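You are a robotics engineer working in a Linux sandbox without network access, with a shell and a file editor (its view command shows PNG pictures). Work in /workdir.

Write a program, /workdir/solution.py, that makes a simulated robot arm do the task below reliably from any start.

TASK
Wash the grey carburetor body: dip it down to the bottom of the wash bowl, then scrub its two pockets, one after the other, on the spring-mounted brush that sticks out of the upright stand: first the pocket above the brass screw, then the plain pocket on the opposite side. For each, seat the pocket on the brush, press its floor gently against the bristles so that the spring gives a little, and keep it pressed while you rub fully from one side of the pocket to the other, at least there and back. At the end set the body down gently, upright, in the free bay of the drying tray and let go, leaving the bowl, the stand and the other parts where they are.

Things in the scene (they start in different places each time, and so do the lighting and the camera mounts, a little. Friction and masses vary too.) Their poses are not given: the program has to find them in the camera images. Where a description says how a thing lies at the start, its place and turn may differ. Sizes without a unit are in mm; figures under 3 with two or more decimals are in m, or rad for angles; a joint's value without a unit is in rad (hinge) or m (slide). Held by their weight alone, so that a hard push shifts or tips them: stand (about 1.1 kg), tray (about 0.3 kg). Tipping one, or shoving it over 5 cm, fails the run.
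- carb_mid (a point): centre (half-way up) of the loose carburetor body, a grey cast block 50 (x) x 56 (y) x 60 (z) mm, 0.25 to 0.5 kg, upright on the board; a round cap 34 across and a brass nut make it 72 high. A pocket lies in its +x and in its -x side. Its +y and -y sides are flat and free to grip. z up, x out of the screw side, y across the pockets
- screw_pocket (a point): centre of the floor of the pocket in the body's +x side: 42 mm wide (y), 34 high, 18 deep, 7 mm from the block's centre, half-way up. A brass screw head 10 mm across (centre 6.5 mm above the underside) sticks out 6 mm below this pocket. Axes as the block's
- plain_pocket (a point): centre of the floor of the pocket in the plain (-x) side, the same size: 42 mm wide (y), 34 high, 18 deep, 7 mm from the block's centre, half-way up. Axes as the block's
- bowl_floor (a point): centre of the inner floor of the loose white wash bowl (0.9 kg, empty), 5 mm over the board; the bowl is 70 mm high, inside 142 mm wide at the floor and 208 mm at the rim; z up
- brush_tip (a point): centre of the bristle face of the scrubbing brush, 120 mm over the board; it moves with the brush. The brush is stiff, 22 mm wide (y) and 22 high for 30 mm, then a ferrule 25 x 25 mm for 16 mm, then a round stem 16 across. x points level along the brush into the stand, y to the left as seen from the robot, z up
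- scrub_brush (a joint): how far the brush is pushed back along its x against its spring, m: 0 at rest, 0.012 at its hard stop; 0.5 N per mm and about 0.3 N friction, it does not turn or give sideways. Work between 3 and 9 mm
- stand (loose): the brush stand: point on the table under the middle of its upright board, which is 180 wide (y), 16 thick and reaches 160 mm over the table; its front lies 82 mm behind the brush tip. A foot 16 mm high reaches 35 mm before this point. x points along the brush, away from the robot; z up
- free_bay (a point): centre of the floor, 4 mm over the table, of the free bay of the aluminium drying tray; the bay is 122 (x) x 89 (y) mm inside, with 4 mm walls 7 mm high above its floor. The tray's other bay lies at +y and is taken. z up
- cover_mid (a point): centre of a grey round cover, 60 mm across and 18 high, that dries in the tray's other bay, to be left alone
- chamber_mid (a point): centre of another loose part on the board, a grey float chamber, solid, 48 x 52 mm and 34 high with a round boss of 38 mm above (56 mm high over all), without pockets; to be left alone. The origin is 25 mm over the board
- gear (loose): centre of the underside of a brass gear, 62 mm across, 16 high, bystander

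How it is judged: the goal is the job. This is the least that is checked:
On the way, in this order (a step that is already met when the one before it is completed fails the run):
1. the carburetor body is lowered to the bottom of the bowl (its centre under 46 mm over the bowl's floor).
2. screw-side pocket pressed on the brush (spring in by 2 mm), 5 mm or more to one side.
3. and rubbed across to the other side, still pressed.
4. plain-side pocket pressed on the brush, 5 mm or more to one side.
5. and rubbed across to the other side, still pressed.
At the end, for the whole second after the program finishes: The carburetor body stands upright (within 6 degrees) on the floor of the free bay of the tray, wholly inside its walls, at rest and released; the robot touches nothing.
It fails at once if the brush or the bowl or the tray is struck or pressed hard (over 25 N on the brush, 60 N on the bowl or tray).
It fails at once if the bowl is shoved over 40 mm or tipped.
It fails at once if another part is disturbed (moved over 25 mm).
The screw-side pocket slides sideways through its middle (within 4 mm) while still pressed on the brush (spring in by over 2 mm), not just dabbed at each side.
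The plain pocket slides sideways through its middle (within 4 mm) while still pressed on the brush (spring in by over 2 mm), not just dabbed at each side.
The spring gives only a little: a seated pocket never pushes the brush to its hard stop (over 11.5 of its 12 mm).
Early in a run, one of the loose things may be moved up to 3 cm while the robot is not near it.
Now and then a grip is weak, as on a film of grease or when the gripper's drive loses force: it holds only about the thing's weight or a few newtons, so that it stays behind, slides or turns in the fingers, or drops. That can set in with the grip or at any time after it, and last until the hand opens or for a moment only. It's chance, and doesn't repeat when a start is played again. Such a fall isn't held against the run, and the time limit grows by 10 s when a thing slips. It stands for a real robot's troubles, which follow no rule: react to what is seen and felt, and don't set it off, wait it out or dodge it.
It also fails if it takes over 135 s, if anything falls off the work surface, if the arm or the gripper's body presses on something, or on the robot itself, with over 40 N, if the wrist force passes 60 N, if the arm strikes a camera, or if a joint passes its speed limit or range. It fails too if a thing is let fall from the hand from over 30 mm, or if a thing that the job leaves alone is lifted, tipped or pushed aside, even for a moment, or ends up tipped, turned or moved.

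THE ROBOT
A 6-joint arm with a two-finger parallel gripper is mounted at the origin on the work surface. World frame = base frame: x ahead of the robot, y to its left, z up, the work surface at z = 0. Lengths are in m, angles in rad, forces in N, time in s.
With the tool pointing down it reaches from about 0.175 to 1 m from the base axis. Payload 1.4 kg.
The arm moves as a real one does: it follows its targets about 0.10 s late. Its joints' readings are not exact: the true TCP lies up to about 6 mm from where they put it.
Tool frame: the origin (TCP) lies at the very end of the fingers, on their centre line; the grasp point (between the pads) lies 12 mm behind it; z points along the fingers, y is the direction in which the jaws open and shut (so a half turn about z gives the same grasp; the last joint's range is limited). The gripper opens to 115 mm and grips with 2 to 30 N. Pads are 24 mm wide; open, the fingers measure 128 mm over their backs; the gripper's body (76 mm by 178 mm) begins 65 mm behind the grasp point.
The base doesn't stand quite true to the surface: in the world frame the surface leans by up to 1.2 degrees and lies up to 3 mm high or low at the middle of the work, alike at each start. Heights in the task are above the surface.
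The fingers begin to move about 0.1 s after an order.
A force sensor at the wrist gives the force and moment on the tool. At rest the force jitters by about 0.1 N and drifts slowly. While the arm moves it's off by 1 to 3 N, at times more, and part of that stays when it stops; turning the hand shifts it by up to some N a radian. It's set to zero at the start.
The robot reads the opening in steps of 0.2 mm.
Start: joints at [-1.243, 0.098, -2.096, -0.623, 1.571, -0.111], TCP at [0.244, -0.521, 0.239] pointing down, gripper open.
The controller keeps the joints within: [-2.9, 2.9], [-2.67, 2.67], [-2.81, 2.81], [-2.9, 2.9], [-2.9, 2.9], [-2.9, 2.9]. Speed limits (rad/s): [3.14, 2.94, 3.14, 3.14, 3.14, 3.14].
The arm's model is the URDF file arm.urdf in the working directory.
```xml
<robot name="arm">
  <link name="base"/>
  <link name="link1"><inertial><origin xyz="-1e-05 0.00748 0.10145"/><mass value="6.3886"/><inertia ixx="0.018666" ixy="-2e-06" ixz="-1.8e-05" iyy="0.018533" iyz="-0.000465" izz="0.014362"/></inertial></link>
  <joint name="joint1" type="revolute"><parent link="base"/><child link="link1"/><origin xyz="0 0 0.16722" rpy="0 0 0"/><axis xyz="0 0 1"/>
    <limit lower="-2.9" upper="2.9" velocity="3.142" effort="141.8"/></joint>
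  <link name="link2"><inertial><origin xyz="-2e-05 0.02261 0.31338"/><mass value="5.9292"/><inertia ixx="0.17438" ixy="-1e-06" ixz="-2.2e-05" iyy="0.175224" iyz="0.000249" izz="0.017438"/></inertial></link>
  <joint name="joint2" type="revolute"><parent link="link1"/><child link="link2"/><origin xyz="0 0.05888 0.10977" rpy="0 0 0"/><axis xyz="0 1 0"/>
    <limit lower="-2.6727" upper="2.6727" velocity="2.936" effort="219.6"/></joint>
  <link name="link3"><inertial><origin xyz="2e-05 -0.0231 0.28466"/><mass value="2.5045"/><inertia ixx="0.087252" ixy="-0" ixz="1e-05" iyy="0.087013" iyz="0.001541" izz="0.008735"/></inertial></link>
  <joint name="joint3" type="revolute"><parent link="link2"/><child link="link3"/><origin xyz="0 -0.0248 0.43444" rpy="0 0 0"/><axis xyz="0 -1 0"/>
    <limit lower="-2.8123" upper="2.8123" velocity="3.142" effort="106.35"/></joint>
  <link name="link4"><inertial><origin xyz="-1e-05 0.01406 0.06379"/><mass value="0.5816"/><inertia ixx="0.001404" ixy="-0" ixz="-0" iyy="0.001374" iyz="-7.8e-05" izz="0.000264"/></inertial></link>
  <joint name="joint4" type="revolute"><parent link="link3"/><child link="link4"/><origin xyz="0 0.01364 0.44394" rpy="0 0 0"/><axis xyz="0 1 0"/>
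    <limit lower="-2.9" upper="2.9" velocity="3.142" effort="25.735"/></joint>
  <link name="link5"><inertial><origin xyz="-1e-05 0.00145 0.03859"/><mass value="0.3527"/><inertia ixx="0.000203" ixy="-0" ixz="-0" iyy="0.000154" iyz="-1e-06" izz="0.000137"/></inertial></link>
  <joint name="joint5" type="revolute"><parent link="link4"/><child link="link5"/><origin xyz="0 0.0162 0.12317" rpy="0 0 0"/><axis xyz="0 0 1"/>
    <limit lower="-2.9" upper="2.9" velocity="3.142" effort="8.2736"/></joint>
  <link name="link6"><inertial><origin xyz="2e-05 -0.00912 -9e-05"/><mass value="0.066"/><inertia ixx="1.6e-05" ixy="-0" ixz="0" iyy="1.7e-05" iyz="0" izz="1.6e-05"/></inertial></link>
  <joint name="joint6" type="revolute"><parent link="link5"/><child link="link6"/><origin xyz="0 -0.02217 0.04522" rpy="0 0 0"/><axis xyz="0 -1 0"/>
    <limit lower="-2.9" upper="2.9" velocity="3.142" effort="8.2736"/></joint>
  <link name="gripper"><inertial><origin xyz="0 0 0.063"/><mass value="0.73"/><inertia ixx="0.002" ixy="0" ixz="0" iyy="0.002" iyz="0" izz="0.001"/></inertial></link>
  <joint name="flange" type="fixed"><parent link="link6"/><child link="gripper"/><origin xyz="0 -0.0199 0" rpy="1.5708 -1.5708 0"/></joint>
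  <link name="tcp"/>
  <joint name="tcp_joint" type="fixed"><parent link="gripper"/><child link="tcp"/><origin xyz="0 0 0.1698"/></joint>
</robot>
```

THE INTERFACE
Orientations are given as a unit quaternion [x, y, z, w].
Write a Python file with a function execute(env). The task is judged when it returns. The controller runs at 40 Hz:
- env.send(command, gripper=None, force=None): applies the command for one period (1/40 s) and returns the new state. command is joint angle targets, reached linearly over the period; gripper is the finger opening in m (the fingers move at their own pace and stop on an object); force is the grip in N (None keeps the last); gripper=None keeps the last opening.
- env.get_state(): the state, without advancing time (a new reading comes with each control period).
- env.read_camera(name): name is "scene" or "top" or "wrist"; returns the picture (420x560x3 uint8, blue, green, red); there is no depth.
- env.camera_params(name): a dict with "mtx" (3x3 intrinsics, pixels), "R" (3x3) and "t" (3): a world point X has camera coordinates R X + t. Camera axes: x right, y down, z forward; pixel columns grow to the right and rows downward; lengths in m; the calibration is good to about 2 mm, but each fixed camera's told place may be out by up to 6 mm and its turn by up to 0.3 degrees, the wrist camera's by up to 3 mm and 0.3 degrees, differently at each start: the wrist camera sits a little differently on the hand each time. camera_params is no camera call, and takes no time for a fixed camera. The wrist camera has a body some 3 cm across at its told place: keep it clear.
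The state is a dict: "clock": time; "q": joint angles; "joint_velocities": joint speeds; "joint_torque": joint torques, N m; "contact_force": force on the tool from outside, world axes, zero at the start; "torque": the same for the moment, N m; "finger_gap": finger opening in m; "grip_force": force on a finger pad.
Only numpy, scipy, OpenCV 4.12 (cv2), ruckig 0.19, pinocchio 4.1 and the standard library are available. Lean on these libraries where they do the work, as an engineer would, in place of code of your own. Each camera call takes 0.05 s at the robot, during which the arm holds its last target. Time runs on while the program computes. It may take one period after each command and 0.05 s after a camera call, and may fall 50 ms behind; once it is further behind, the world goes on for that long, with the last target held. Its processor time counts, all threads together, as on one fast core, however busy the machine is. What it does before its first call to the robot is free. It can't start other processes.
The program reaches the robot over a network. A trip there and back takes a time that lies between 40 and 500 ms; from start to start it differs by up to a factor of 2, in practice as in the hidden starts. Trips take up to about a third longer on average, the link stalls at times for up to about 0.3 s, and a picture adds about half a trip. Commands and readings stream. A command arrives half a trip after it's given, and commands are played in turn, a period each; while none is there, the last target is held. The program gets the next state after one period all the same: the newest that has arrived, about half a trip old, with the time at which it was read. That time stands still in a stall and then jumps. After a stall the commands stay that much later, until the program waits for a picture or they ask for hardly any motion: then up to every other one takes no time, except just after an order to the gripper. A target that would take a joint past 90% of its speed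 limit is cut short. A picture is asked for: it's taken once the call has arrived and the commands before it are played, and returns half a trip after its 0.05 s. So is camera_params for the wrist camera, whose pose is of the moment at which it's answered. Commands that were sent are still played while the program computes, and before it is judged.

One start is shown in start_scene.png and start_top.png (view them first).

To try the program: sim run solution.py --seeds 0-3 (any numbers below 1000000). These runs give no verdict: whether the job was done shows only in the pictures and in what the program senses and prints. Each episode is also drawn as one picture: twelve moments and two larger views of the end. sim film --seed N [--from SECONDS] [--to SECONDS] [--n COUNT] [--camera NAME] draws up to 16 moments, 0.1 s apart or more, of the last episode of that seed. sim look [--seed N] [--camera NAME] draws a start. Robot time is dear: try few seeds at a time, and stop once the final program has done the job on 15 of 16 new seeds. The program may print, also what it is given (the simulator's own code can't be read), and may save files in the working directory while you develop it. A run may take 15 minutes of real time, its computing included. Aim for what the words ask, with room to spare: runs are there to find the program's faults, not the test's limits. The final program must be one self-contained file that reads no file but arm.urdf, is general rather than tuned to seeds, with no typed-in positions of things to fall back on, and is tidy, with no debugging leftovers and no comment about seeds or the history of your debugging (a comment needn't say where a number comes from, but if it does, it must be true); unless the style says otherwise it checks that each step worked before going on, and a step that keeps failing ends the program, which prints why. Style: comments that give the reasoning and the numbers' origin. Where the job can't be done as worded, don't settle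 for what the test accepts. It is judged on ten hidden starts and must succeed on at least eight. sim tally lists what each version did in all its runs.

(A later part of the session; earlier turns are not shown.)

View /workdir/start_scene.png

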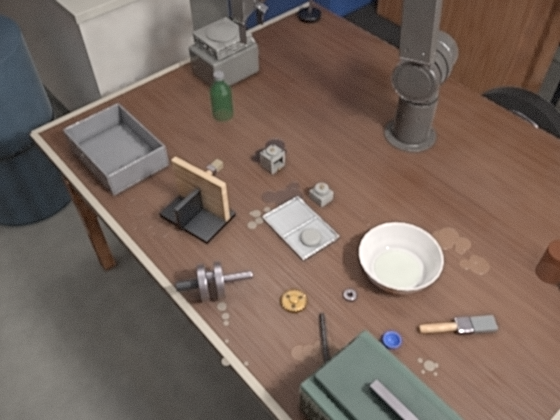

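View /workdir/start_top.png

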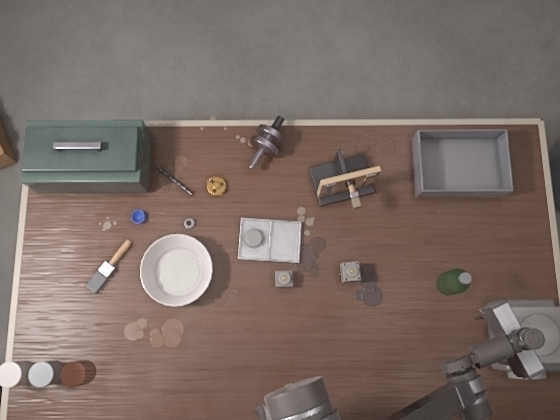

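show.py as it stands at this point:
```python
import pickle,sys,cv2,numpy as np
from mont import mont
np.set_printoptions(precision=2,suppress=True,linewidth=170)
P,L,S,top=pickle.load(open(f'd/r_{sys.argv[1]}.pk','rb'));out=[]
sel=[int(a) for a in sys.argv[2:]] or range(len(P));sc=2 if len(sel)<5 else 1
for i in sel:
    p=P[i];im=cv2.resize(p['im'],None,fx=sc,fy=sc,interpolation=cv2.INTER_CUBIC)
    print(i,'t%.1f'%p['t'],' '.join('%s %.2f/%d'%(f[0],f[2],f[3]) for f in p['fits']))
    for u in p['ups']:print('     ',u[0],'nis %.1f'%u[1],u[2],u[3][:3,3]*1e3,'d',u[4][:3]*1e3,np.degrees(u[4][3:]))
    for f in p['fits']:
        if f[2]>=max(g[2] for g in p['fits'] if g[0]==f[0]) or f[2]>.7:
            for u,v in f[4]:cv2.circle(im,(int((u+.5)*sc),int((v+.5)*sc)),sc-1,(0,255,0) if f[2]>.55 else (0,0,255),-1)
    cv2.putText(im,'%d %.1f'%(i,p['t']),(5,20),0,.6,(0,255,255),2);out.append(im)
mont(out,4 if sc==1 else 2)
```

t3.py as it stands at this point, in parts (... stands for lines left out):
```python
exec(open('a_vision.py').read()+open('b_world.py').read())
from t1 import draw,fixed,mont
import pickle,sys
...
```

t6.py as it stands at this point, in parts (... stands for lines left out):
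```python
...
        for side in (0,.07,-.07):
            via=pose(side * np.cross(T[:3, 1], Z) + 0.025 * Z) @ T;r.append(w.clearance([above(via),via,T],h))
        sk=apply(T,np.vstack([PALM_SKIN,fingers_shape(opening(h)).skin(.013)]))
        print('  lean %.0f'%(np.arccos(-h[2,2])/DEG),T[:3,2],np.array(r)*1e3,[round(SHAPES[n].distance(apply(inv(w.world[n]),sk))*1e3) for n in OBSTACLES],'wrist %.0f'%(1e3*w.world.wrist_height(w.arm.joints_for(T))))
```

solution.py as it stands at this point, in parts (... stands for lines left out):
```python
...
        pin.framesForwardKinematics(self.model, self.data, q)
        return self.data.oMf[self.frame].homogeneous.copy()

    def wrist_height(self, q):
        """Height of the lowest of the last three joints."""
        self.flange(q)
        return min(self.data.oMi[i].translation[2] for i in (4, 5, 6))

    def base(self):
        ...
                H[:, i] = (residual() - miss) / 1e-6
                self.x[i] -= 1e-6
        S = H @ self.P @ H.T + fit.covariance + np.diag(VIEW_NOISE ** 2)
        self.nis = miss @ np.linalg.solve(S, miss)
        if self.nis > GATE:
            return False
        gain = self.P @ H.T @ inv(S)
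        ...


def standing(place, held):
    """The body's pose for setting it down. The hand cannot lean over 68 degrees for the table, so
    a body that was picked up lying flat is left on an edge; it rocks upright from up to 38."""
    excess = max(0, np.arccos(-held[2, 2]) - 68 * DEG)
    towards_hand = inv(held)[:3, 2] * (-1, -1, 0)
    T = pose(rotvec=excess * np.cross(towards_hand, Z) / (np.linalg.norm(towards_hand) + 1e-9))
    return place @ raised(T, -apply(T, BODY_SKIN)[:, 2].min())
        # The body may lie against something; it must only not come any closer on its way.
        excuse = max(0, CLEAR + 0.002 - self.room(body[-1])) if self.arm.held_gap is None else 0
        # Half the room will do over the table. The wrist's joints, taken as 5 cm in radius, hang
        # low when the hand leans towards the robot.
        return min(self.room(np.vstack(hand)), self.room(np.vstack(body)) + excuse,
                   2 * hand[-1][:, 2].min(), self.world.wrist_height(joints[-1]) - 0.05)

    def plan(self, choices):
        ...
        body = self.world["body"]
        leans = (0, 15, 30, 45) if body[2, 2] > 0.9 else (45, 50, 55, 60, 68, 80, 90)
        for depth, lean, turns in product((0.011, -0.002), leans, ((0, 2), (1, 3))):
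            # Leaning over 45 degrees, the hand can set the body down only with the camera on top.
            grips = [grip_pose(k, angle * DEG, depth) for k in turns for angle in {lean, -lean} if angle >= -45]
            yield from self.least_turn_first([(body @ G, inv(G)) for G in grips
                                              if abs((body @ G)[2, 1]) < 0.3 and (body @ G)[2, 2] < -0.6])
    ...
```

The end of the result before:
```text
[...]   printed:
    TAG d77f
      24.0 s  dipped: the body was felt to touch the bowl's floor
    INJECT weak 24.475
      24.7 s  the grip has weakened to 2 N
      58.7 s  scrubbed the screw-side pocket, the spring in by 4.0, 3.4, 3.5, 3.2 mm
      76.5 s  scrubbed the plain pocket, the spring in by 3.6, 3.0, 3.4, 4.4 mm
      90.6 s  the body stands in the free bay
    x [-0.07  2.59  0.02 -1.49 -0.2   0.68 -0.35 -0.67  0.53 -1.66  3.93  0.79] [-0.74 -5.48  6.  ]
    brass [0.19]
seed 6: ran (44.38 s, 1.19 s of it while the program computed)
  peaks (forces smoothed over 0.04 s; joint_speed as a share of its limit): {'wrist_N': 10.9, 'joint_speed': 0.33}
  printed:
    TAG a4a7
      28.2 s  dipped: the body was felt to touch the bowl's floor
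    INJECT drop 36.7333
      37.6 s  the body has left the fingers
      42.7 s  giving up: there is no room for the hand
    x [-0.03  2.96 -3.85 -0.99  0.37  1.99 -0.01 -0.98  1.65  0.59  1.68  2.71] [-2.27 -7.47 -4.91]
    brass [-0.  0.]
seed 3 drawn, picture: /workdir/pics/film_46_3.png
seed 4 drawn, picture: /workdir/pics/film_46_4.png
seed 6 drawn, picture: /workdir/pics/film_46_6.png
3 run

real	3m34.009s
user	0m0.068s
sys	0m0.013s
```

```bash
cd /workdir; cp d/r_a4a7.pk k/; sed -i "s/for tag,i in \[.*\]:/for tag,i in [('a4a7',-1)]:/" t6.py; python3 t6.py; python3 show.py a4a7 10 11 >/dev/null
```

View /workdir/m.png

View /workdir/pics/film_46_3.png

```text
a4a7 [np.float64(0.90797580124385), np.float64(0.9285616250343123)] [ 0.005  0.006 -0.092] [-0.977  0.215 -0.003]
   cap [(80, array([-0.977,  0.215])), (24, array([ 0.977, -0.215]))]
  lean 45 [ 0.696 -0.141 -0.704] [-2.384 -7.985 -7.462] [16, -1, 260] wrist 56
  lean 45 [ 0.696 -0.141 -0.704] [-0.765 -7.985 -8.753] [24, 6, 257] wrist 66
```

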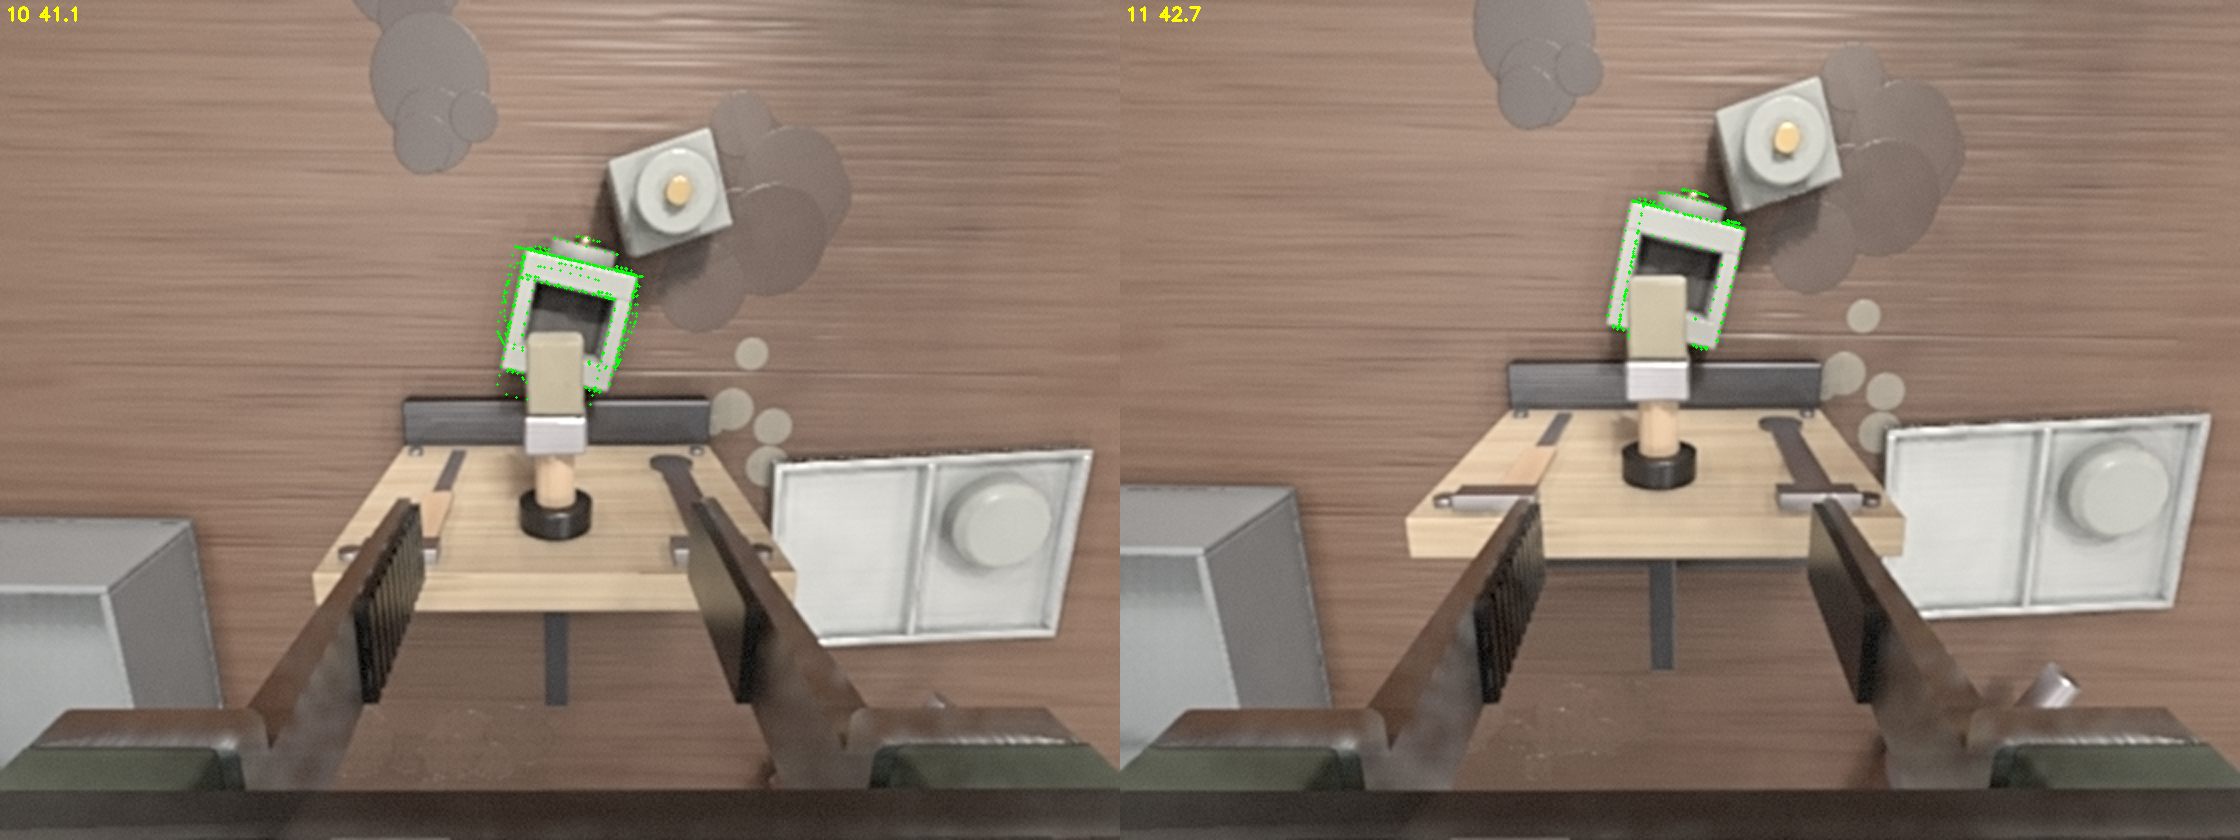

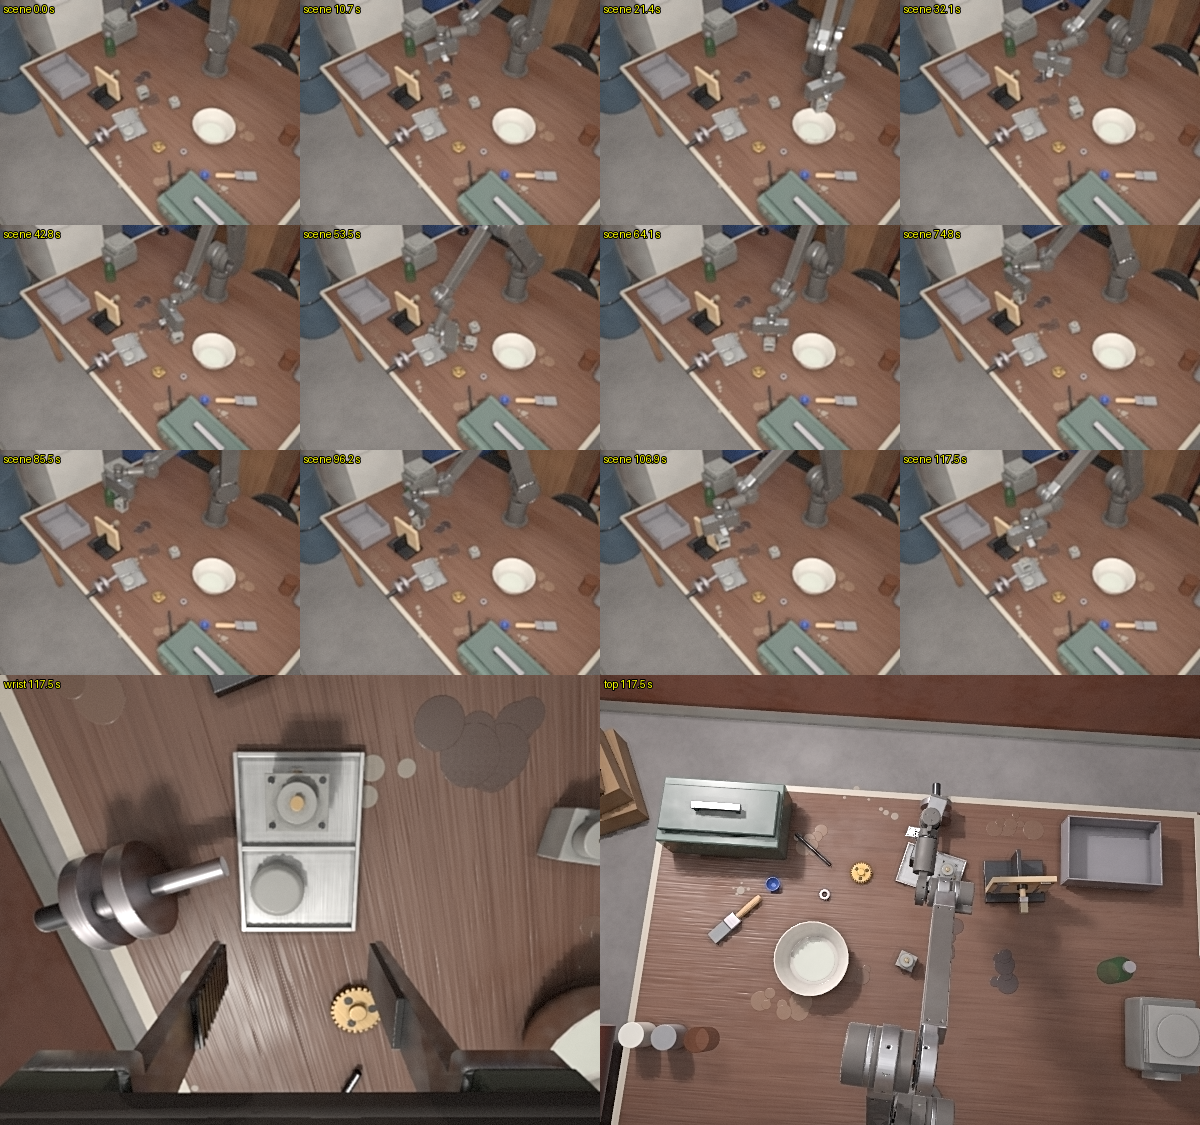

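```bash
cd /workdir; python3 - <<'E'
s=open('c_task.py').read()
def rep(a,b):
    global s
    assert a in s,a
    s=s.replace(a,b)
rep('''    """The body's pose for setting it down. The hand cannot lean over 68 degrees for the table, so
    a body that was picked up lying flat is left on an edge; it rocks upright from up to 38."""
    excess = max(0, np.arccos(-held[2, 2]) - 68 * DEG)
''','''    """The body's pose for setting it down. The table lets the hand lean 68 degrees with the camera
    on top and 45 with it underneath. A body that asks for more is left on an edge, tilted by 23
    degrees at most; it rocks upright from up to 38."""
    excess = max(0, np.arccos(-held[2, 2].clip(-1, 1)) - (68 if held[0, 2] > 0 else 45) * DEG)
''')
rep('''            # Leaning over 45 degrees, the hand can set the body down only with the camera on top.
''','')
rep("if angle >= -45]","if angle >= -68]")
rep('''        # low when the hand leans towards the robot.
        return min(self.room(np.vstack(hand)), self.room(np.vstack(body)) + excuse,
                   2 * hand[-1][:, 2].min(), self.world.wrist_height(joints[-1]) - 0.05)''','''        # low when the hand leans.
        wrist = self.world.wrist_joints(joints[-1])
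        return min(self.room(np.vstack(hand)), self.room(np.vstack(body)) + excuse,
                   2 * hand[-1][:, 2].min(), min(self.room(wrist), wrist[:, 2].min()) - 0.05)''')
open('c_task.py','w').write(s)
s=open('b_world.py').read()
rep('''    def wrist_height(self, q):
        """Height of the lowest of the last three joints."""
        self.flange(q)
        return min(self.data.oMi[i].translation[2] for i in (4, 5, 6))''','''    def wrist_joints(self, q):
        """Where the last three joints are."""
        self.flange(q)
        return apply(self.base(), np.array([self.data.oMi[i].translation for i in (4, 5, 6)]))''')
rep('''        self.nis = miss @ np.linalg.solve(S, miss)
        if self.nis > GATE:''','''        if miss @ np.linalg.solve(S, miss) > GATE:''')
open('b_world.py','w').write(s)
s=open('a_vision.py').read()
s='''"""Wash the carburetor body: dip it, scrub both pockets on the brush, stand it in the drying tray.

The top camera gives rough places. Everything that has to be exact comes from fitting the things'
edges in wrist pictures; a Kalman filter joins those fits and calibrates arm and camera as it goes.
The link's delay rules out fast force control, so the hand is placed by sight, and the wrist sensor
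confirms each contact and trims the press on the brush. A body that slips is put down, or found
where it fell and stood up, and gripped anew; then the step is done again.
"""
'''+s
open('a_vision.py','w').write(s)
E
cat > mk.sh <<'E'
cat a_vision.py b_world.py c_task.py > solution.py
sed 's/if miss @ np.linalg.solve(S, miss) > GATE:/self.nis = miss @ np.linalg.solve(S, miss)\n        if self.nis > GATE:/' solution.py | cat - dbg.py > dev.py
E
sh mk.sh; sed -i 's/w.world.wrist_height(w.arm.joints_for(T))/w.world.wrist_joints(w.arm.joints_for(T))[:,2].min()/' t6.py; python3 t6.py; sed -n '/^# -* the arm/,$p' solution.py | sed -n '125,$p'
```

```bash
cd /workdir; time sim run dev.py --seeds 7-14
```

```text
a4a7 [np.float64(0.90797580124385), np.float64(0.9285616250343123)] [ 0.005  0.006 -0.092] [-0.977  0.215 -0.003]
   cap [(80, array([-0.977,  0.215])), (24, array([ 0.977, -0.215]))]
  lean 45 [ 0.696 -0.141 -0.704] [-2.384 -7.985 -7.462] [16, -1, 260] wrist 54
  lean 50 [ 0.633 -0.126 -0.764] [-0.781 -7.985 -7.745] [10, -1, 263] wrist 77
  lean 55 [ 0.566 -0.11  -0.817] [-0.727 -7.985 -8.088] [5, 5, 266] wrist 99
  lean 60 [ 0.495 -0.094 -0.864] [-4.534 -7.985 -8.601] [2, 11, 270] wrist 121
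  lean 68 [ 0.373 -0.066 -0.926] [-8.426 -7.985 -9.769] [-7, 22, 278] wrist 154
  lean 45 [ 0.696 -0.141 -0.704] [-0.765 -7.985 -8.753] [24, 6, 257] wrist 63
  lean 50 [ 0.633 -0.126 -0.764] [-0.765 -7.985 -8.008] [17, 10, 260] wrist 87
  lean 55 [ 0.566 -0.11  -0.817] [-0.765 -7.985 -9.422] [9, 16, 264] wrist 110
  lean 60 [ 0.495 -0.094 -0.864] [-0.765 -7.985 -8.954] [2, 22, 268] wrist 132
  lean 68 [ 0.373 -0.066 -0.926] [-7.481 -7.985 -9.79 ] [-7, 29, 276] wrist 166
        self.step(gripper=width - 0.010, force=GRIP_FORCE)
        for _ in range(120):
            clock = self.state["clock"]
            self.step()
            if self.state["clock"] > clock:         # a stalled link repeats its last reading
                gaps.append(self.state["finger_gap"])
            if len(gaps) > 8 and gaps[-1] < gaps[0] - 3 * MM and np.ptp(gaps[-7:]) < 0.3 * MM:
                break
        return gaps[-1]


# ---------------------------------------------------------------- the job

SHAPES = {"body": BODY, "chamber": CHAMBER, "stand": STAND, "tray": TRAY, "bowl": BOWL}
OBSTACLES = ("stand", "chamber", "bowl")            # the tray is lower than the fingertips go
TRAVEL = 0.215              # TCP height at which the held body passes 35 mm over the stand
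SPARE = 0.007               # between each open finger and the body, which is sighted to a mm or two
CLEAR = 0.010               # wanted between the hand and any thing
PALM_SKIN, BODY_SKIN = palm_shape().skin(0.015), BODY.skin(0.015)
GOOD_FIT = 0.55             # right fits have a support of 0.65 to 0.95, misplaced ones under 0.4
SURE_FIT = 0.7              # for a search in which many poses get their chance
NEAR_POSE = spread((8, 8, 4), (1, 1, 4))
BOWL_FLOOR, TRAY_FLOOR = 0.005, 0.004
CENTRE = pose(0.030 * Z)                            # of the body's block
POCKET_FLOOR = pose((0.007, 0, 0.030))              # of the pocket in the body's +x side
BRUSH_TIP = pose((-0.090, 0, 0.120))                # in the stand's frame
SPRING = 0.5 / MM
# The spring's working range is 3 to 9 mm, but on a slippery table the stand starts to slide at
# little over 2 N, which is 4 mm: so the press keeps to the low end.
PRESS = 4 * MM
# The 22 mm brush has 10 mm to each wall of the pocket. The stroke takes all of that but the
# error of the sighting, since a push on a wall turns the stand.
STROKE = 9.6 * MM


def level(T, height=0.0):
    return pose((T[0, 3], T[1, 3], height), heading(T) * Z)


def above(T, height=TRAVEL):
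    return raised(T, max(0, height - T[2, 3]))


def width(held):
    """Of the body between the jaws."""
    return 0.056 if abs(held[1, 1]) > 0.5 else 0.050


def opening(held):
    return width(held) + 2 * SPARE


def standing(place, held):
    """The body's pose for setting it down. The table lets the hand lean 68 degrees with the camera
    on top and 45 with it underneath. A body that asks for more is left on an edge, tilted by 23
    degrees at most; it rocks upright from up to 38."""
    excess = max(0, np.arccos(-held[2, 2].clip(-1, 1)) - (68 if held[0, 2] > 0 else 45) * DEG)
    towards_hand = inv(held)[:3, 2] * (-1, -1, 0)
    T = pose(rotvec=excess * np.cross(towards_hand, Z) / (np.linalg.norm(towards_hand) + 1e-9))
    return place @ raised(T, -apply(T, BODY_SKIN)[:, 2].min())


def about_centre(poses):
    """Poses of the body from poses of its block's centre."""
    return [T @ inv(CENTRE) for T in poses]


def grip_pose(quarter_turns, lean, depth=0.011):
    """The TCP in the body's frame: grasp point at the block's centre, so that its weight and the
    brush's push have no lever; jaws across y for even turns; hand leaning about the jaws' axis."""
    return (CENTRE @ pose(rotvec=quarter_turns * np.pi / 2 * Z) @ DOWN @ pose(rotvec=lean * Y)
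            @ pose(depth * Z))


def cap_contrast(picture, T):
    """For a body lying at T: how much the place of its cap differs in colour from the ground seen
    to either side. Bare ground gives under 20, a cap mostly over 30; a hidden end counts as 24."""
    up = T[2, :3] * (1, 1, 0)
    across = np.cross(up, Z)
    cap, left, right = (np.array([(65 * Z + 15 * up + (offset + d) * across) * MM for d in (-2, 0, 2)])
                        for offset in (0, 23, -23))
    if not picture.in_sight(BODY, T, np.vstack([cap + 3 * MM * up, left, right])).all():
        return 24
    cap, left, right = (picture.channels_at(apply(T, patch)).mean(0) for patch in (cap, left, right))
    return min(np.linalg.norm(cap - left), np.linalg.norm(cap - right))


class Washer:
    def __init__(self, env):
        self.env = env
        self.world = World(pin.buildModelFromUrdf(URDF))
        self.arm = Arm(env, self.world)
        self.K = self.top = None                    # the wrist camera's matrix, the top picture
        self.q_seen = None                          # the joints at the last wrist picture
        self.seen = set()                           # things that the wrist camera has fixed
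        self.way_out = []                           # poses that lead back up, the next one last
        self.refuge = None                          # a floor under the hand, to put the body on
        self.brass = []                             # see read_screw

    def say(self, text):
        print(f"{self.arm.state['clock']:6.1f} s  {text}")

    # ------------------------------------------------------------ looking

    def told_camera(self, name):
        told = self.env.camera_params(name)
        T = np.eye(4)
        T[:3, :3], T[:3, 3] = told["R"], told["t"]
        return np.array(told["mtx"]), inv(T)

    def look(self):
        """A wrist picture with the arm at rest."""
        self.arm.wait(0.3)
        image = self.env.read_camera("wrist")
        self.arm.step()
        self.q_seen = np.array(self.arm.state["q"])
        tcp = self.world.tcp(self.q_seen)
        screens = {"fingers": (tcp, fingers_shape(self.arm.state["finger_gap"])),
                   STAND: (self.world["stand"], STAND)}
        if self.arm.held_gap is not None:
            screens[BODY] = (tcp @ self.world["held"], BODY)
        # Depending on the camera's seat, the gripper's body hides the rows from about 375 down.
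        return Picture(image, self.K, self.world.camera(self.q_seen), screens, last_row=370)

    def look_down_on(self, point, wished_heading=None, height=TRAVEL):
        """Put the camera over a point, the hand's heading as wished or as it is, and look."""
        if wished_heading is None:
            wished_heading = np.arctan2(self.arm.target[0, 1], -self.arm.target[1, 1])
        for change in (0, 10, -10, 30, -30, 60, -60):
            T = (pose((point[0], point[1], height), (wished_heading + change * DEG) * Z) @ DOWN
                 @ pose(-self.world["mount"][0, 3] * X))
            if self.arm.joints_for(T) is not None:
                self.travel(T)
                return self.look()
        raise Failed("no viewpoint is within reach")

    def floor_height(self, point):
        if np.linalg.norm((point - self.world["bowl"][:3, 3])[:2]) < 0.08:
            return BOWL_FLOOR
        on_tray = TRAY.distance(apply(inv(self.world["tray"]), point[None] * (1, 1, 0))) < MM
        return TRAY_FLOOR if on_tray else 0.0

    def adopt(self, name, picture, fit):
        """Start a thing's pose afresh from a fit."""
        height = self.floor_height(fit.pose[:3, 3]) if name == "body" else 0.0
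        if name == "body" and (fit.pose[2, 2] < np.cos(5 * DEG) or fit.pose[2, 3] > height + 0.008):
            self.world.reset(name, fit.pose, spread((15, 15, 4), (4, 4, 8)))
        else:
            self.world.reset(name, level(fit.pose, height), ON_TABLE)
        self.world.update(name, self.q_seen, picture.camera, fit)
        self.seen.add(name)

    def best_fit(self, picture, shape, T):
        """Search around T, which may be out by a 3 cm shove and the top camera's error."""
        shifts = grid(0.044, 0.044, 0.004)
        if shape in (BODY, CHAMBER):                # any heading, and nearly square
            T = picture.search(shape, turned(T, range(0, 90, 10)), shifts, blur=2)[0]
            T = picture.search(shape, turned(T, range(0, 180, 4)), grid(0.004, 0.004, 0.002))[0]
            starts = turned(T, (0, 90))
        else:
            starts = picture.search(shape, turned(T, [0] if shape is BOWL else range(-21, 22, 3)), shifts, blur=2)
        return max((picture.fit(shape, start, NEAR_POSE) for start in starts), key=lambda fit: fit.support)

    def track(self, picture, name, support=GOOD_FIT):
        """Refine a thing's pose; False if it is not seen where it was."""
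        fit = picture.fit(SHAPES[name], self.world[name], NEAR_POSE)
        return fit.support > support and self.world.update(name, self.q_seen, picture.camera, fit)

    def locate(self, picture, name):
        """Refine an upright thing's pose, or find it anew if it has been moved."""
        if name in self.seen and self.track(picture, name):
            return True
        fit = self.best_fit(picture, SHAPES[name], level(self.world[name]))
        if fit.support > GOOD_FIT:
            self.adopt(name, picture, fit)
        return fit.support > GOOD_FIT

    def find(self, name, wished_heading=None):
        """Look at a thing from above until it is fixed; returns the picture."""
        middle = {"stand": -0.045 * X, "tray": 0.02 * Y, "bowl": 0 * X}[name]
        for height in (TRAVEL, TRAVEL + 0.04, TRAVEL + 0.08):
            picture = self.look_down_on(apply(self.world[name], middle), wished_heading, height)
            if self.locate(picture, name):
                return picture
        raise Failed(f"the wrist camera cannot find the {name}")

    def survey(self):
        """Rough places from the top camera, then the two grey parts from the wrist."""
        self.K, camera = self.told_camera("wrist")
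        self.world.calibrate(inv(self.world.flange(self.arm.q)) @ camera)
        self.top = Picture(self.env.read_camera("top"), *self.told_camera("top"))
        # The brush points at the robot and the taken bay lies to the left: both face ahead.
        for name, angles in (("bowl", [0]), ("tray", range(-42, 43, 6)), ("stand", range(-40, 41, 5))):
            T = self.top.search(SHAPES[name], turned(pose(WORK_MIDDLE), angles), grid(*WORK_HALF, 0.007))[0]
            self.world.reset(name, T, ON_TABLE)

        # The body and the chamber look alike from afar: fit both shapes at each brass nut.
        found = {}
        for nut in self.top.brass_nuts(WORK_MIDDLE + grid(*WORK_HALF, 0.003) + 0.064 * Z, 4):
            T = level(pose(nut))
            picture = self.look_down_on(nut - 0.03 * X, -30 * DEG)      # from before the brush
            fits = {name: self.best_fit(picture, SHAPES[name], T) for name in ("body", "chamber")}
            name = max(fits, key=lambda name: fits[name].support)
            if fits[name].support > max(GOOD_FIT, found.get(name, 0)):
                found[name] = fits[name].support
                self.adopt(name, picture, fits[name])
            if len(found) == 2:
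                return
        raise Failed("cannot tell the body from the chamber")

    def fallen_fit(self, picture, near, reach):
        """The best fit of the body within reach of a point, on whichever side it lies."""
        sides = (CENTRE, pose(0.025 * Z, np.pi / 2 * Y), pose(0.028 * Z, np.pi / 2 * X))
        shifts = grid(reach, reach, 0.003 + reach / 60)
        shifts = shifts[np.hypot(*(shifts + near - self.world["chamber"][:3, 3])[:, :2].T) > 0.03]
        poses = [T for side in sides for T in turned(pose(near * (1, 1, 0)) @ side, range(0, 360, 15))]
        best = Fit(None, -1, 0, None, None)
        for rough in picture.search(BODY, about_centre(poses), shifts, blur=2, count=6):
            # The outline is much the same on every side, so fit them all.
            edge = np.argmin(np.abs(rough[2, :3]))
            angle = np.arctan2(rough[1, edge], rough[0, edge])
            place = pose((rough @ CENTRE)[:3, 3] * (1, 1, 0), angle * Z)
            for side, quarter in product(sides, range(0, 360, 90)):
                starts = about_centre(turned(place @ side, quarter + np.array([-6, 0, 6])))
                fit = picture.fit(BODY, picture.search(BODY, starts, grid(0.016, 0.016, 0.002))[0], spread(6, 4))
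                if fit.support > best.support:
                    best = fit
            if best.support > SURE_FIT:
                break
        return best

    def find_body(self, near):
        """Look for the body near a point, from ever higher up."""
        for height, reach in ((TRAVEL, 0.1), (TRAVEL + 0.1, 0.22), (TRAVEL + 0.2, 0.35)):
            picture = self.look_down_on(near - 0.03 * X, height=height)
            fit = self.fallen_fit(picture, near, reach)
            if fit.support > SURE_FIT and fit.pose[2, 2] < 0.7:
                # Its outline hardly tells its two ends apart, but from above the cap stands out.
                centre = (fit.pose @ CENTRE)[:3, 3]
                picture = self.look_down_on(centre - 0.02 * X)
                fit = self.fallen_fit(picture, centre, 0.01)
                if fit.support > SURE_FIT:
                    ends = about_centre(turned(fit.pose @ CENTRE, (0, 180)))
                    fit = picture.fit(BODY, max(ends, key=partial(cap_contrast, picture)), spread(6, 4))
            elif fit.support <= SURE_FIT:
                continue
            if fit.support > GOOD_FIT:
                self.adopt("body", picture, fit)
                return
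        raise Failed("the body cannot be found")

    def measure_grip(self, picture):
        """Find how the body sits in the fingers; returns by how much it has slid and turned."""
        tcp = picture.camera @ inv(self.world["mount"])
        centre = self.world["held"] @ CENTRE
        fit = picture.fit(BODY, tcp @ self.world["held"], spread(4, 3), (12, 8, 5, 3, 2, 2))
        if fit.support < GOOD_FIT:
            leans = about_centre(tcp @ nudged(centre, np.r_[0, 0, 0, 0, a * DEG, 0]) for a in range(-60, 61, 5))
            slides = grid(0.030, 0.045, 0.003)[:, [0, 2, 1]] @ tcp[:3, :3].T
            fit = picture.fit(BODY, picture.search(BODY, leans, slides, blur=3)[0], spread(4, 3), (8, 5, 3, 2, 2))
        if fit.support < GOOD_FIT:
            return np.inf, np.inf
        change = nudge_between(centre, inv(tcp) @ fit.pose @ CENTRE) * (1, 0, 1, 0, 1, 0)
        self.world.reset("held", nudged(centre, change) @ inv(CENTRE), IN_FINGERS)
        self.world.update("held", self.q_seen, picture.camera, fit)
< truncated lines 278-328 >
...d leans.
        wrist = self.world.wrist_joints(joints[-1])
        return min(self.room(np.vstack(hand)), self.room(np.vstack(body)) + excuse,
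                   2 * hand[-1][:, 2].min(), min(self.room(wrist), wrist[:, 2].min()) - 0.05)

    def plan(self, choices):
        """Of the (TCP pose, body in the tool frame) choices, the first that has a clear way in, or
        else the one with most room. The way is from straight above or, under the brush, from the
        side along the jaws. Returns the path and the body in the tool frame."""
        best_room, best = 0.001, None
        for T, held in choices:
            for side in (0, 0.07, -0.07):
                via = pose(side * np.cross(T[:3, 1], Z) + 0.025 * Z) @ T
                path = [above(via), via, T]
                room = self.clearance(path, held)
                if room >= CLEAR:
                    return path, held
                if room > best_room:
                    best_room, best = room, (path, held)
        if best is None:
            raise Failed("there is no room for the hand")
        return best

    def least_turn_first(self, choices):
        joints = [self.arm.joints_for(T) for T, _ in choices]
        order = sorted((np.abs(q - self.arm.q)[3:].sum(), i) for i, q in enumerate(joints) if q is not None)
        return [choices[i] for _, i in order]

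    # ------------------------------------------------------------ taking the body

    def grips(self):
        """Ways to grip the body as it lies, the working grip first. The others only serve to
        carry it to a free place, or to stand it up."""
        body = self.world["body"]
        leans = (0, 15, 30, 45) if body[2, 2] > 0.9 else (45, 50, 55, 60, 68, 80, 90)
        for depth, lean, turns in product((0.011, -0.002), leans, ((0, 2), (1, 3))):
            grips = [grip_pose(k, angle * DEG, depth) for k in turns for angle in {lean, -lean} if angle >= -68]
            yield from self.least_turn_first([(body @ G, inv(G)) for G in grips
                                              if abs((body @ G)[2, 1]) < 0.3 and (body @ G)[2, 2] < -0.6])

    def pick(self):
        """Grip the body and lift it a little. False if that has to be tried again."""
        neighbours = [name for name in OBSTACLES
                      if np.linalg.norm((self.world[name] - self.world["body"])[:2, 3]) < 0.25]
        for name in neighbours:
            if name not in self.seen:
                self.find(name)
        self.travel(self.plan(self.grips())[0][0])

        # Things get moved early in a run, so look again and plan again, and take a last look at
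        # the body when the fingertips are just over it.
        picture = self.look()
        for name in neighbours + ["body"] * bool(self.world["body"][2, 2] > 0.999):
            if picture.share_in_sight(SHAPES[name], self.world[name]) > 0.7:
                self.locate(picture, name)
        (high, via, T), held = self.plan(self.grips())
        self.travel(high)
        self.arm.step(gripper=opening(held), force=GRIP_FORCE)
        self.way_out = [high]
        if not (self.arm.guarded(raised(via, 0.055), 0.2) and self.track(self.look(), "body", SURE_FIT)):
            self.say("the body is not where it was")
            return False
        goal = self.world["body"] @ inv(held)
        via = goal @ inv(T) @ via
        if not self.arm.guarded(via, 0.12):
            self.say("the hand met something")
            return False
        self.way_out = [high, via]
        if not self.arm.guarded(goal, 0.08):
            self.say("the hand met something")
            return False

        self.arm.wait(0.15)
        gap = self.arm.close(width(held))
        if abs(gap - width(held)) > 2.5 * MM:
            self.say(f"the fingers shut to {gap / MM:.1f} mm, not {width(held) / MM:.0f}")
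            self.arm.open(opening(held))
            return False
        self.arm.held_gap, self.arm.trust_grip = gap, True
        self.refuge = self.world["body"] if self.world["body"][2, 2] > 0.99 else None
        # The shape is alike after a half turn: call +x the side that faces the camera.
        self.world.reset("held", held if held[0, 0] > -0.1 else held @ HALF_TURN, IN_FINGERS)
        self.arm.move(raised(goal, 0.015), 0.1)
        return True

    def take(self):
        """Get the body into the working grip, by way of a free place if need be."""
        for _ in range(5):
            if not self.pick():
                self.find_body(self.world["body"][:3, 3])
                continue
            working = np.allclose(self.world["held"], inv(grip_pose(0, 0)), atol=MM)
            picture = self.look()
            self.check_grip(picture, 6 * MM, 5 * DEG if working else 15 * DEG)
            if working:
                self.brass = []
                self.read_screw(picture)
                return
            self.say("taking the body to where it can be gripped well")
            self.refuge = None
            self.park()
        raise Failed("the body cannot be gripped")

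    # ------------------------------------------------------------ setting it down

    def touch_down(self, place):
        """From rest, lower the body until it is felt to stand at its place. The last part is so
        slow that the link's delay costs only a mm or two."""
        T = place @ inv(self.world["held"])
        hanging = self.arm.force[2]
        if self.arm.guarded(raised(T, 4 * MM), 0.06):
            self.arm.settle()
            # The body weighs at least 2.5 N.
            if self.arm.move(raised(T, -7 * MM), 0.003, lambda: self.arm.force[2] - hanging > 1.8):
                raise Slipped("the body was not felt to touch down")
            self.arm.move(self.arm.felt_pose, 0.05)

    def set_down(self, places):
        """Stand the body at the first group of places with room for the hand, and let go."""
        self.arm.trust_grip = False                 # putting it down is all that a weak grip calls for
        held = self.world["held"]
        (high, via, T), _ = self.plan(choice for group in places for choice in self.least_turn_first(
            [(standing(place, held) @ inv(held), held) for place in group]))
        # Stay low where there is room, in case the body is slipping.
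        here = self.arm.target
        low = above(via, here[2, 3])
        if turn_between(here, via) < 70 * DEG and self.clearance([here, low, via], held) >= CLEAR:
            self.way_out = []
            self.arm.move(low, 0.25)
        else:
            self.travel(high)
        self.way_out = [high]
        self.arm.guarded(via, 0.2)
        for _ in range(2):                          # if it has slipped, it is best put down here
            if self.measure_grip(self.look())[1] < 4 * DEG:
                break
            self.arm.guarded(raised(T @ held @ inv(self.world["held"]), 0.015), 0.1)
        self.way_out = [high, via]
        self.touch_down(T @ held)
        self.arm.open(opening(held))
        self.world.reset("body", T @ held, ON_TABLE)

    def free_places(self):
        """Places on bare table, in easy reach and well away from the things; the nearest first."""
        points = WORK_MIDDLE + grid(*WORK_HALF, 0.025)
        points = points[np.abs(np.hypot(*points[:, :2].T) - 0.49) < 0.16]
        bare = np.mean([self.top.colour_at("wood", points + d) for d in grid(0.06, 0.06, 0.015)], axis=0)
        cost = np.hypot(*(points - self.arm.target[:3, 3])[:, :2].T) + (1 - bare)
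        for point in points[np.argsort(cost)]:
            column = point + np.outer((0, 0.06, 0.12), Z)
            if all(SHAPES[name].distance(apply(inv(self.world[name]), column)) > 0.1
                   for name in OBSTACLES + ("tray",)):
                yield pose(point)

    def park(self):
        """Stand the body on the floor under the hand or on free table, to grip it anew."""
        places = [turned(place, range(0, 360, 15)) for place in islice(self.free_places(), 4)]
        if self.refuge is not None:
            places.insert(0, turned(self.refuge, (0, 180)))
        self.set_down(places)
        self.find_body(self.world["body"][:3, 3])

    def recover(self):
        """After a slip: end up with open fingers and the body found at rest."""
        self.arm.trust_grip = False
        where = self.arm.felt_pose[:3, 3]
        if self.arm.held_gap is not None:
            if self.refuge is None:                 # up in the air there is no time for a look
                return self.park()
            self.measure_grip(self.look())
            body = self.arm.target @ self.world["held"]
            if body[2, 2] < np.cos(15 * DEG) or body[2, 3] > self.refuge[2, 3] + 0.004:
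                return self.park()
        self.arm.open(opening(self.world["held"]))  # it has fallen, or it has stayed on its floor
        self.find_body(where)

    # ------------------------------------------------------------ the steps

    def dip(self):
        self.check_grip(self.find("bowl"))
        floor = pose(self.world["bowl"][:3, 3] + BOWL_FLOOR * Z)
        held = self.world["held"]
        choices = [(place @ inv(held), held) for place in turned(floor, range(0, 360, 15))]
        T, _ = self.least_turn_first(choices)[0]
        self.travel(above(T))
        self.way_out, self.refuge = [above(T)], T @ held
        self.arm.guarded(raised(T, 0.03), 0.2)
        picture = self.look()
        self.check_grip(picture)
        self.read_screw(picture)
        self.touch_down(self.refuge)
        depth = (self.arm.target @ self.world["held"])[2, 3] - BOWL_FLOOR
        if depth > 0.008:
            raise Slipped("the body was stopped short of the bowl's floor")
        self.arm.wait(0.3)
        self.arm.move(raised(T, 0.015), 0.1)
        self.check_grip(self.look())
        self.say("dipped: the body was felt to touch the bowl's floor")

    def seat(self, toward_camera, skew, depth, sideways=0):
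        """The TCP pose at which a pocket's floor has pushed the brush back by `depth`."""
        held = self.world["held"] if toward_camera else self.world["held"] @ HALF_TURN
        return (self.world["stand"] @ BRUSH_TIP @ pose(depth * X, skew * Z) @ pose(sideways * Y)
                @ inv(held @ POCKET_FLOOR))

    def scrub(self, screw_side):
        toward_camera = (np.mean(self.brass) > 0.1) == screw_side
        # The brush is sighted with the hand turned as it will be used, so that errors cancel.
        self.world.loosen("stand", spread((1.5, 1.5, 0), (0, 0, 0.5)))
        self.check_grip(self.find("stand", heading(self.seat(toward_camera, 0, 0))))
        # Should the last joint's range fall just short, the pocket has room for a slight skew.
        for skew in np.array([0, 2, -2, 4, -4, 6, -6]) * DEG:
            seat = partial(self.seat, toward_camera, skew)
            if all(self.arm.joints_for(seat(0.01, side * 0.012)) is not None for side in (1, -1)):
                break
        ready = seat(-0.030)                        # the body's side is then 12 mm before the tip
        self.travel(above(ready))
        self.way_out = [above(ready)]
        if not self.arm.guarded(ready, 0.2):
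            raise Slipped("the body met something before the brush")
        self.check_grip(self.look())
        try:
            pressed = self.rub(seat, STROKE - 0.018 * abs(skew))
            self.check_grip(self.look())
        finally:
            self.arm.trust_grip, trusted = False, self.arm.trust_grip
            self.arm.move(ready, 0.06)              # off the brush first, whatever the grip does
            self.arm.trust_grip = trusted
        self.say(f"scrubbed the {'screw-side' if screw_side else 'plain'} pocket, the spring in by "
                 + ", ".join(f"{travel / MM:.1f}" for travel in pressed) + " mm")

    def rub(self, seat, stroke):
        """Seat the pocket and rub from wall to wall; returns the spring's travel in each stroke."""
        free, along = self.arm.mean_side_force(), self.world["stand"][:3, 0]

        def slide(depth, sideways, speed):
            """Returns the spring's travel as felt on the way; its friction blurs that by 0.6 mm."""
            pushes, rest = [], self.arm.force

            def jammed():
                pushes.append((free - self.arm.side_force) @ along)
                return np.linalg.norm(self.arm.force - rest) > 6

            if not self.arm.move(seat(depth, sideways), speed, jammed):
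                raise Slipped("the pocket jammed on the brush")
            self.arm.wait(0.15)                     # lets the arm reach the end before it turns back
            return np.median(pushes) / SPRING

        slide(-1.5 * MM, 0, 0.025)
        slide(PRESS, 0, 0.005)                      # slowly: the spring's damping would shove the stand
        self.arm.settle()
        felt = (free - self.arm.mean_side_force()) @ along / SPRING
        depth, side, pressed = PRESS, 1, []
        for count in range(9):
            if not 3.1 * MM < felt < 7 * MM:
                depth += np.clip(3.6 * MM - felt, -3 * MM, 1.5 * MM)
            felt = slide(depth, side * stroke, 0.02)
            side = -side
            if count > 0:                           # the first move only goes from middle to wall
                pressed = pressed + [felt] if 2.8 * MM < felt < 9 * MM else []
            if len(pressed) == 4:                   # there and back, twice
                slide(depth, 0, 0.02)
                return pressed
        raise Slipped("the pocket does not stay pressed on the brush")

    def rack(self):
        self.check_grip(self.find("tray"))
        floor = self.world["tray"] @ pose(TRAY_FLOOR * Z)
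        # With the jaws along the bay's length the fingers have most room.
        self.set_down([turned(floor, angles) for angles in ((90, 270), (0, 180), (45, 135, 225, 315))])
        fit = self.look_down_on(floor[:3, 3]).fit(BODY, self.world["body"], spread(5, 4), (10, 6, 4, 3, 2, 2))
        in_bay = np.abs(apply(inv(floor) @ fit.pose, BODY.points)[:, :2]) < (0.058, 0.0415)
        if fit.support < GOOD_FIT or fit.pose[2, 2] < np.cos(5 * DEG) or not in_bay.all():
            raise Slipped("the body does not stand well in the bay")
        self.say("the body stands in the free bay")

    def run(self):
        self.survey()
        for step in (self.dip, partial(self.scrub, True), partial(self.scrub, False), self.rack):
            for attempt in range(4):
                try:
                    if attempt:
                        self.recover()
                    if self.arm.held_gap is None:
                        self.take()
                    step()
                    break
                except Slipped as trouble:
                    self.say(trouble)
            else:
                raise Failed("the same step has failed four times")


def execute(env):
    washer = Washer(env)
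    try:
        washer.run()
    except Failed as failure:
        washer.say(f"giving up: {failure}")
```

```text
seed 7: ran (77.85 s, 0.75 s of it while the program computed)
  peaks (forces smoothed over 0.04 s; joint_speed as a share of its limit): {'wrist_N': 7.55, 'joint_speed': 0.7}
  printed:
    TAG 3a2b
      26.3 s  dipped: the body was felt to touch the bowl's floor
      45.3 s  scrubbed the screw-side pocket, the spring in by 5.1, 4.3, 4.8, 4.4 mm
      62.6 s  scrubbed the plain pocket, the spring in by 4.6, 4.1, 4.8, 4.0 mm
      76.3 s  the body stands in the free bay
    x [ 0.1   4.12 -3.41 -2.51  0.2   0.7   0.49  0.96  1.33  2.73  1.96  1.13] [-1.99 -9.9   1.86]
    brass [-0.  0.]
seed 8: ran (78.15 s, 0.88 s of it while the program computed)
  peaks (forces smoothed over 0.04 s; joint_speed as a share of its limit): {'wrist_N': 7.76, 'joint_speed': 0.73}
  printed:
    TAG 0433
      27.1 s  dipped: the body was felt to touch the bowl's floor
      46.0 s  scrubbed the screw-side pocket, the spring in by 3.5, 3.9, 3.5, 3.4 mm
      63.0 s  scrubbed the plain pocket, the spring in by 3.6, 4.5, 4.4, 3.3 mm
      76.6 s  the body stands in the free bay
    x [ 0.01  4.07 -1.4  -2.4  -0.4   0.33  1.91  0.95  1.77  3.25 -2.28  0.75] [-2.59 -9.52  2.72]
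    brass [-0. -0.]
seed 9: ran (82.48 s, 0.7 s of it while the program computed)
  peaks (forces smoothed over 0.04 s; joint_speed as a share of its limit): {'wrist_N': 10.36, 'joint_speed': 0.7}
  printed:
    TAG f528
      27.9 s  dipped: the body was felt to touch the bowl's floor
      47.9 s  scrubbed the screw-side pocket, the spring in by 3.6, 2.8, 3.9, 4.1 mm
      66.2 s  scrubbed the plain pocket, the spring in by 3.9, 3.4, 3.4, 3.3 mm
      80.8 s  the body stands in the free bay
    x [-0.11  2.6  -3.24 -2.29  0.27 -0.47 -0.24 -1.42  1.84  1.27 -1.95  0.26] [-2.8  -9.71  0.54]
    brass [-0.01 -0.  ]
seed 10: ran (84.03 s, 0.66 s of it while the program computed)
  peaks (forces smoothed over 0.04 s; joint_speed as a share of its limit): {'wrist_N': 6.01, 'joint_speed': 0.7}
  printed:
    TAG d62b
      27.2 s  dipped: the body was felt to touch the bowl's floor
      48.5 s  scrubbed the screw-side pocket, the spring in by 3.7, 4.5, 4.6, 3.6 mm
      67.5 s  scrubbed the plain pocket, the spring in by 3.8, 3.6, 4.2, 3.5 mm
      82.2 s  the body stands in the free bay
    x [ 0.17  1.48 -2.61 -2.82  0.07  2.17  2.21  2.02  0.88  0.54 -0.49  1.68] [ -1.36 -13.51   5.05]
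    brass [0.2  0.25]
seed 11: ran (78.95 s, 0.94 s of it while the program computed)
  peaks (forces smoothed over 0.04 s; joint_speed as a share of its limit): {'wrist_N': 6.66, 'joint_speed': 0.7}
  printed:
    TAG e674
      26.3 s  dipped: the body was felt to touch the bowl's floor
      44.7 s  scrubbed the screw-side pocket, the spring in by 4.9, 4.1, 4.1, 4.1 mm
      62.9 s  scrubbed the plain pocket, the spring in by 4.8, 3.8, 4.6, 3.9 mm
      77.4 s  the body stands in the free bay
    x [ 0.04  3.5  -3.19 -1.35 -0.01 -1.49  2.46 -1.36  0.89  0.93  3.47 -1.27] [-1.45 -6.97  7.88]
    brass [0.2  0.25]
seed 12: ran (103.62 s, 1.84 s of it while the program computed)
  peaks (forces smoothed over 0.04 s; joint_speed as a share of its limit): {'wrist_N': 10.82, 'joint_speed': 0.7}
  printed:
    TAG 672e
      18.7 s  taking the body to where it can be gripped well
      50.4 s  dipped: the body was felt to touch the bowl's floor
      69.6 s  scrubbed the screw-side pocket, the spring in by 3.8, 2.9, 3.8, 3.7 mm
      87.5 s  scrubbed the plain pocket, the spring in by 3.6, 3.0, 3.7, 3.9 mm
     101.9 s  the body stands in the free bay
    x [-0.14  2.19 -4.81 -4.51 -0.45  0.19  0.38 -0.95  1.72 -3.75 -2.66 -0.69] [-3.92 -8.88  1.89]
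    brass [0.01 0.  ]
seed 13: ran (83.83 s, 0.97 s of it while the program computed)
  peaks (forces smoothed over 0.04 s; joint_speed as a share of its limit): {'wrist_N': 6.47, 'joint_speed': 0.7}
  printed:
    TAG 65cd
      29.9 s  dipped: the body was felt to touch the bowl's floor
      48.4 s  scrubbed the screw-side pocket, the spring in by 4.0, 3.8, 4.7, 4.0 mm
      67.1 s  scrubbed the plain pocket, the spring in by 3.9, 3.3, 4.3, 3.3 mm
      82.1 s  the body stands in the free bay
    x [ 0.07  3.64 -1.09 -1.96 -1.24  0.69  0.42 -1.44  2.01  3.28  0.5   0.72] [ -2.97 -11.58  -1.06]
    brass [0.2 0.2]
seed 14: ran (99.21 s, 2.42 s of it while the program computed)
  peaks (forces smoothed over 0.04 s; joint_speed as a share of its limit): {'wrist_N': 12.51, 'joint_speed': 0.7}
  printed:
    TAG 9b17
      18.4 s  taking the body to where it can be gripped well
      47.2 s  dipped: the body was felt to touch the bowl's floor
      66.2 s  scrubbed the screw-side pocket, the spring in by 4.3, 4.2, 4.7, 4.2 mm
      83.7 s  scrubbed the plain pocket, the spring in by 4.8, 4.7, 5.7, 4.7 mm
      97.6 s  the body stands in the free bay
    x [-0.01  2.81 -4.18 -3.56  0.81  0.6   2.09 -1.66  0.25 -3.25 -3.07 -0.64] [-1.8  -4.    1.61]
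    brass [-0.  0.]
seed 7 drawn, picture: /workdir/pics/film_54_7.png
seed 8 drawn, picture: /workdir/pics/film_54_8.png
seed 9 drawn, picture: /workdir/pics/film_54_9.png
seed 10 drawn, picture: /workdir/pics/film_54_10.png
seed 11 drawn, picture: /workdir/pics/film_54_11.png
seed 12 drawn, picture: /workdir/pics/film_54_12.png
seed 13 drawn, picture: /workdir/pics/film_54_13.png
seed 14 drawn, picture: /workdir/pics/film_54_14.png
8 run

real	5m18.487s
user	0m0.059s
sys	0m0.027s
```

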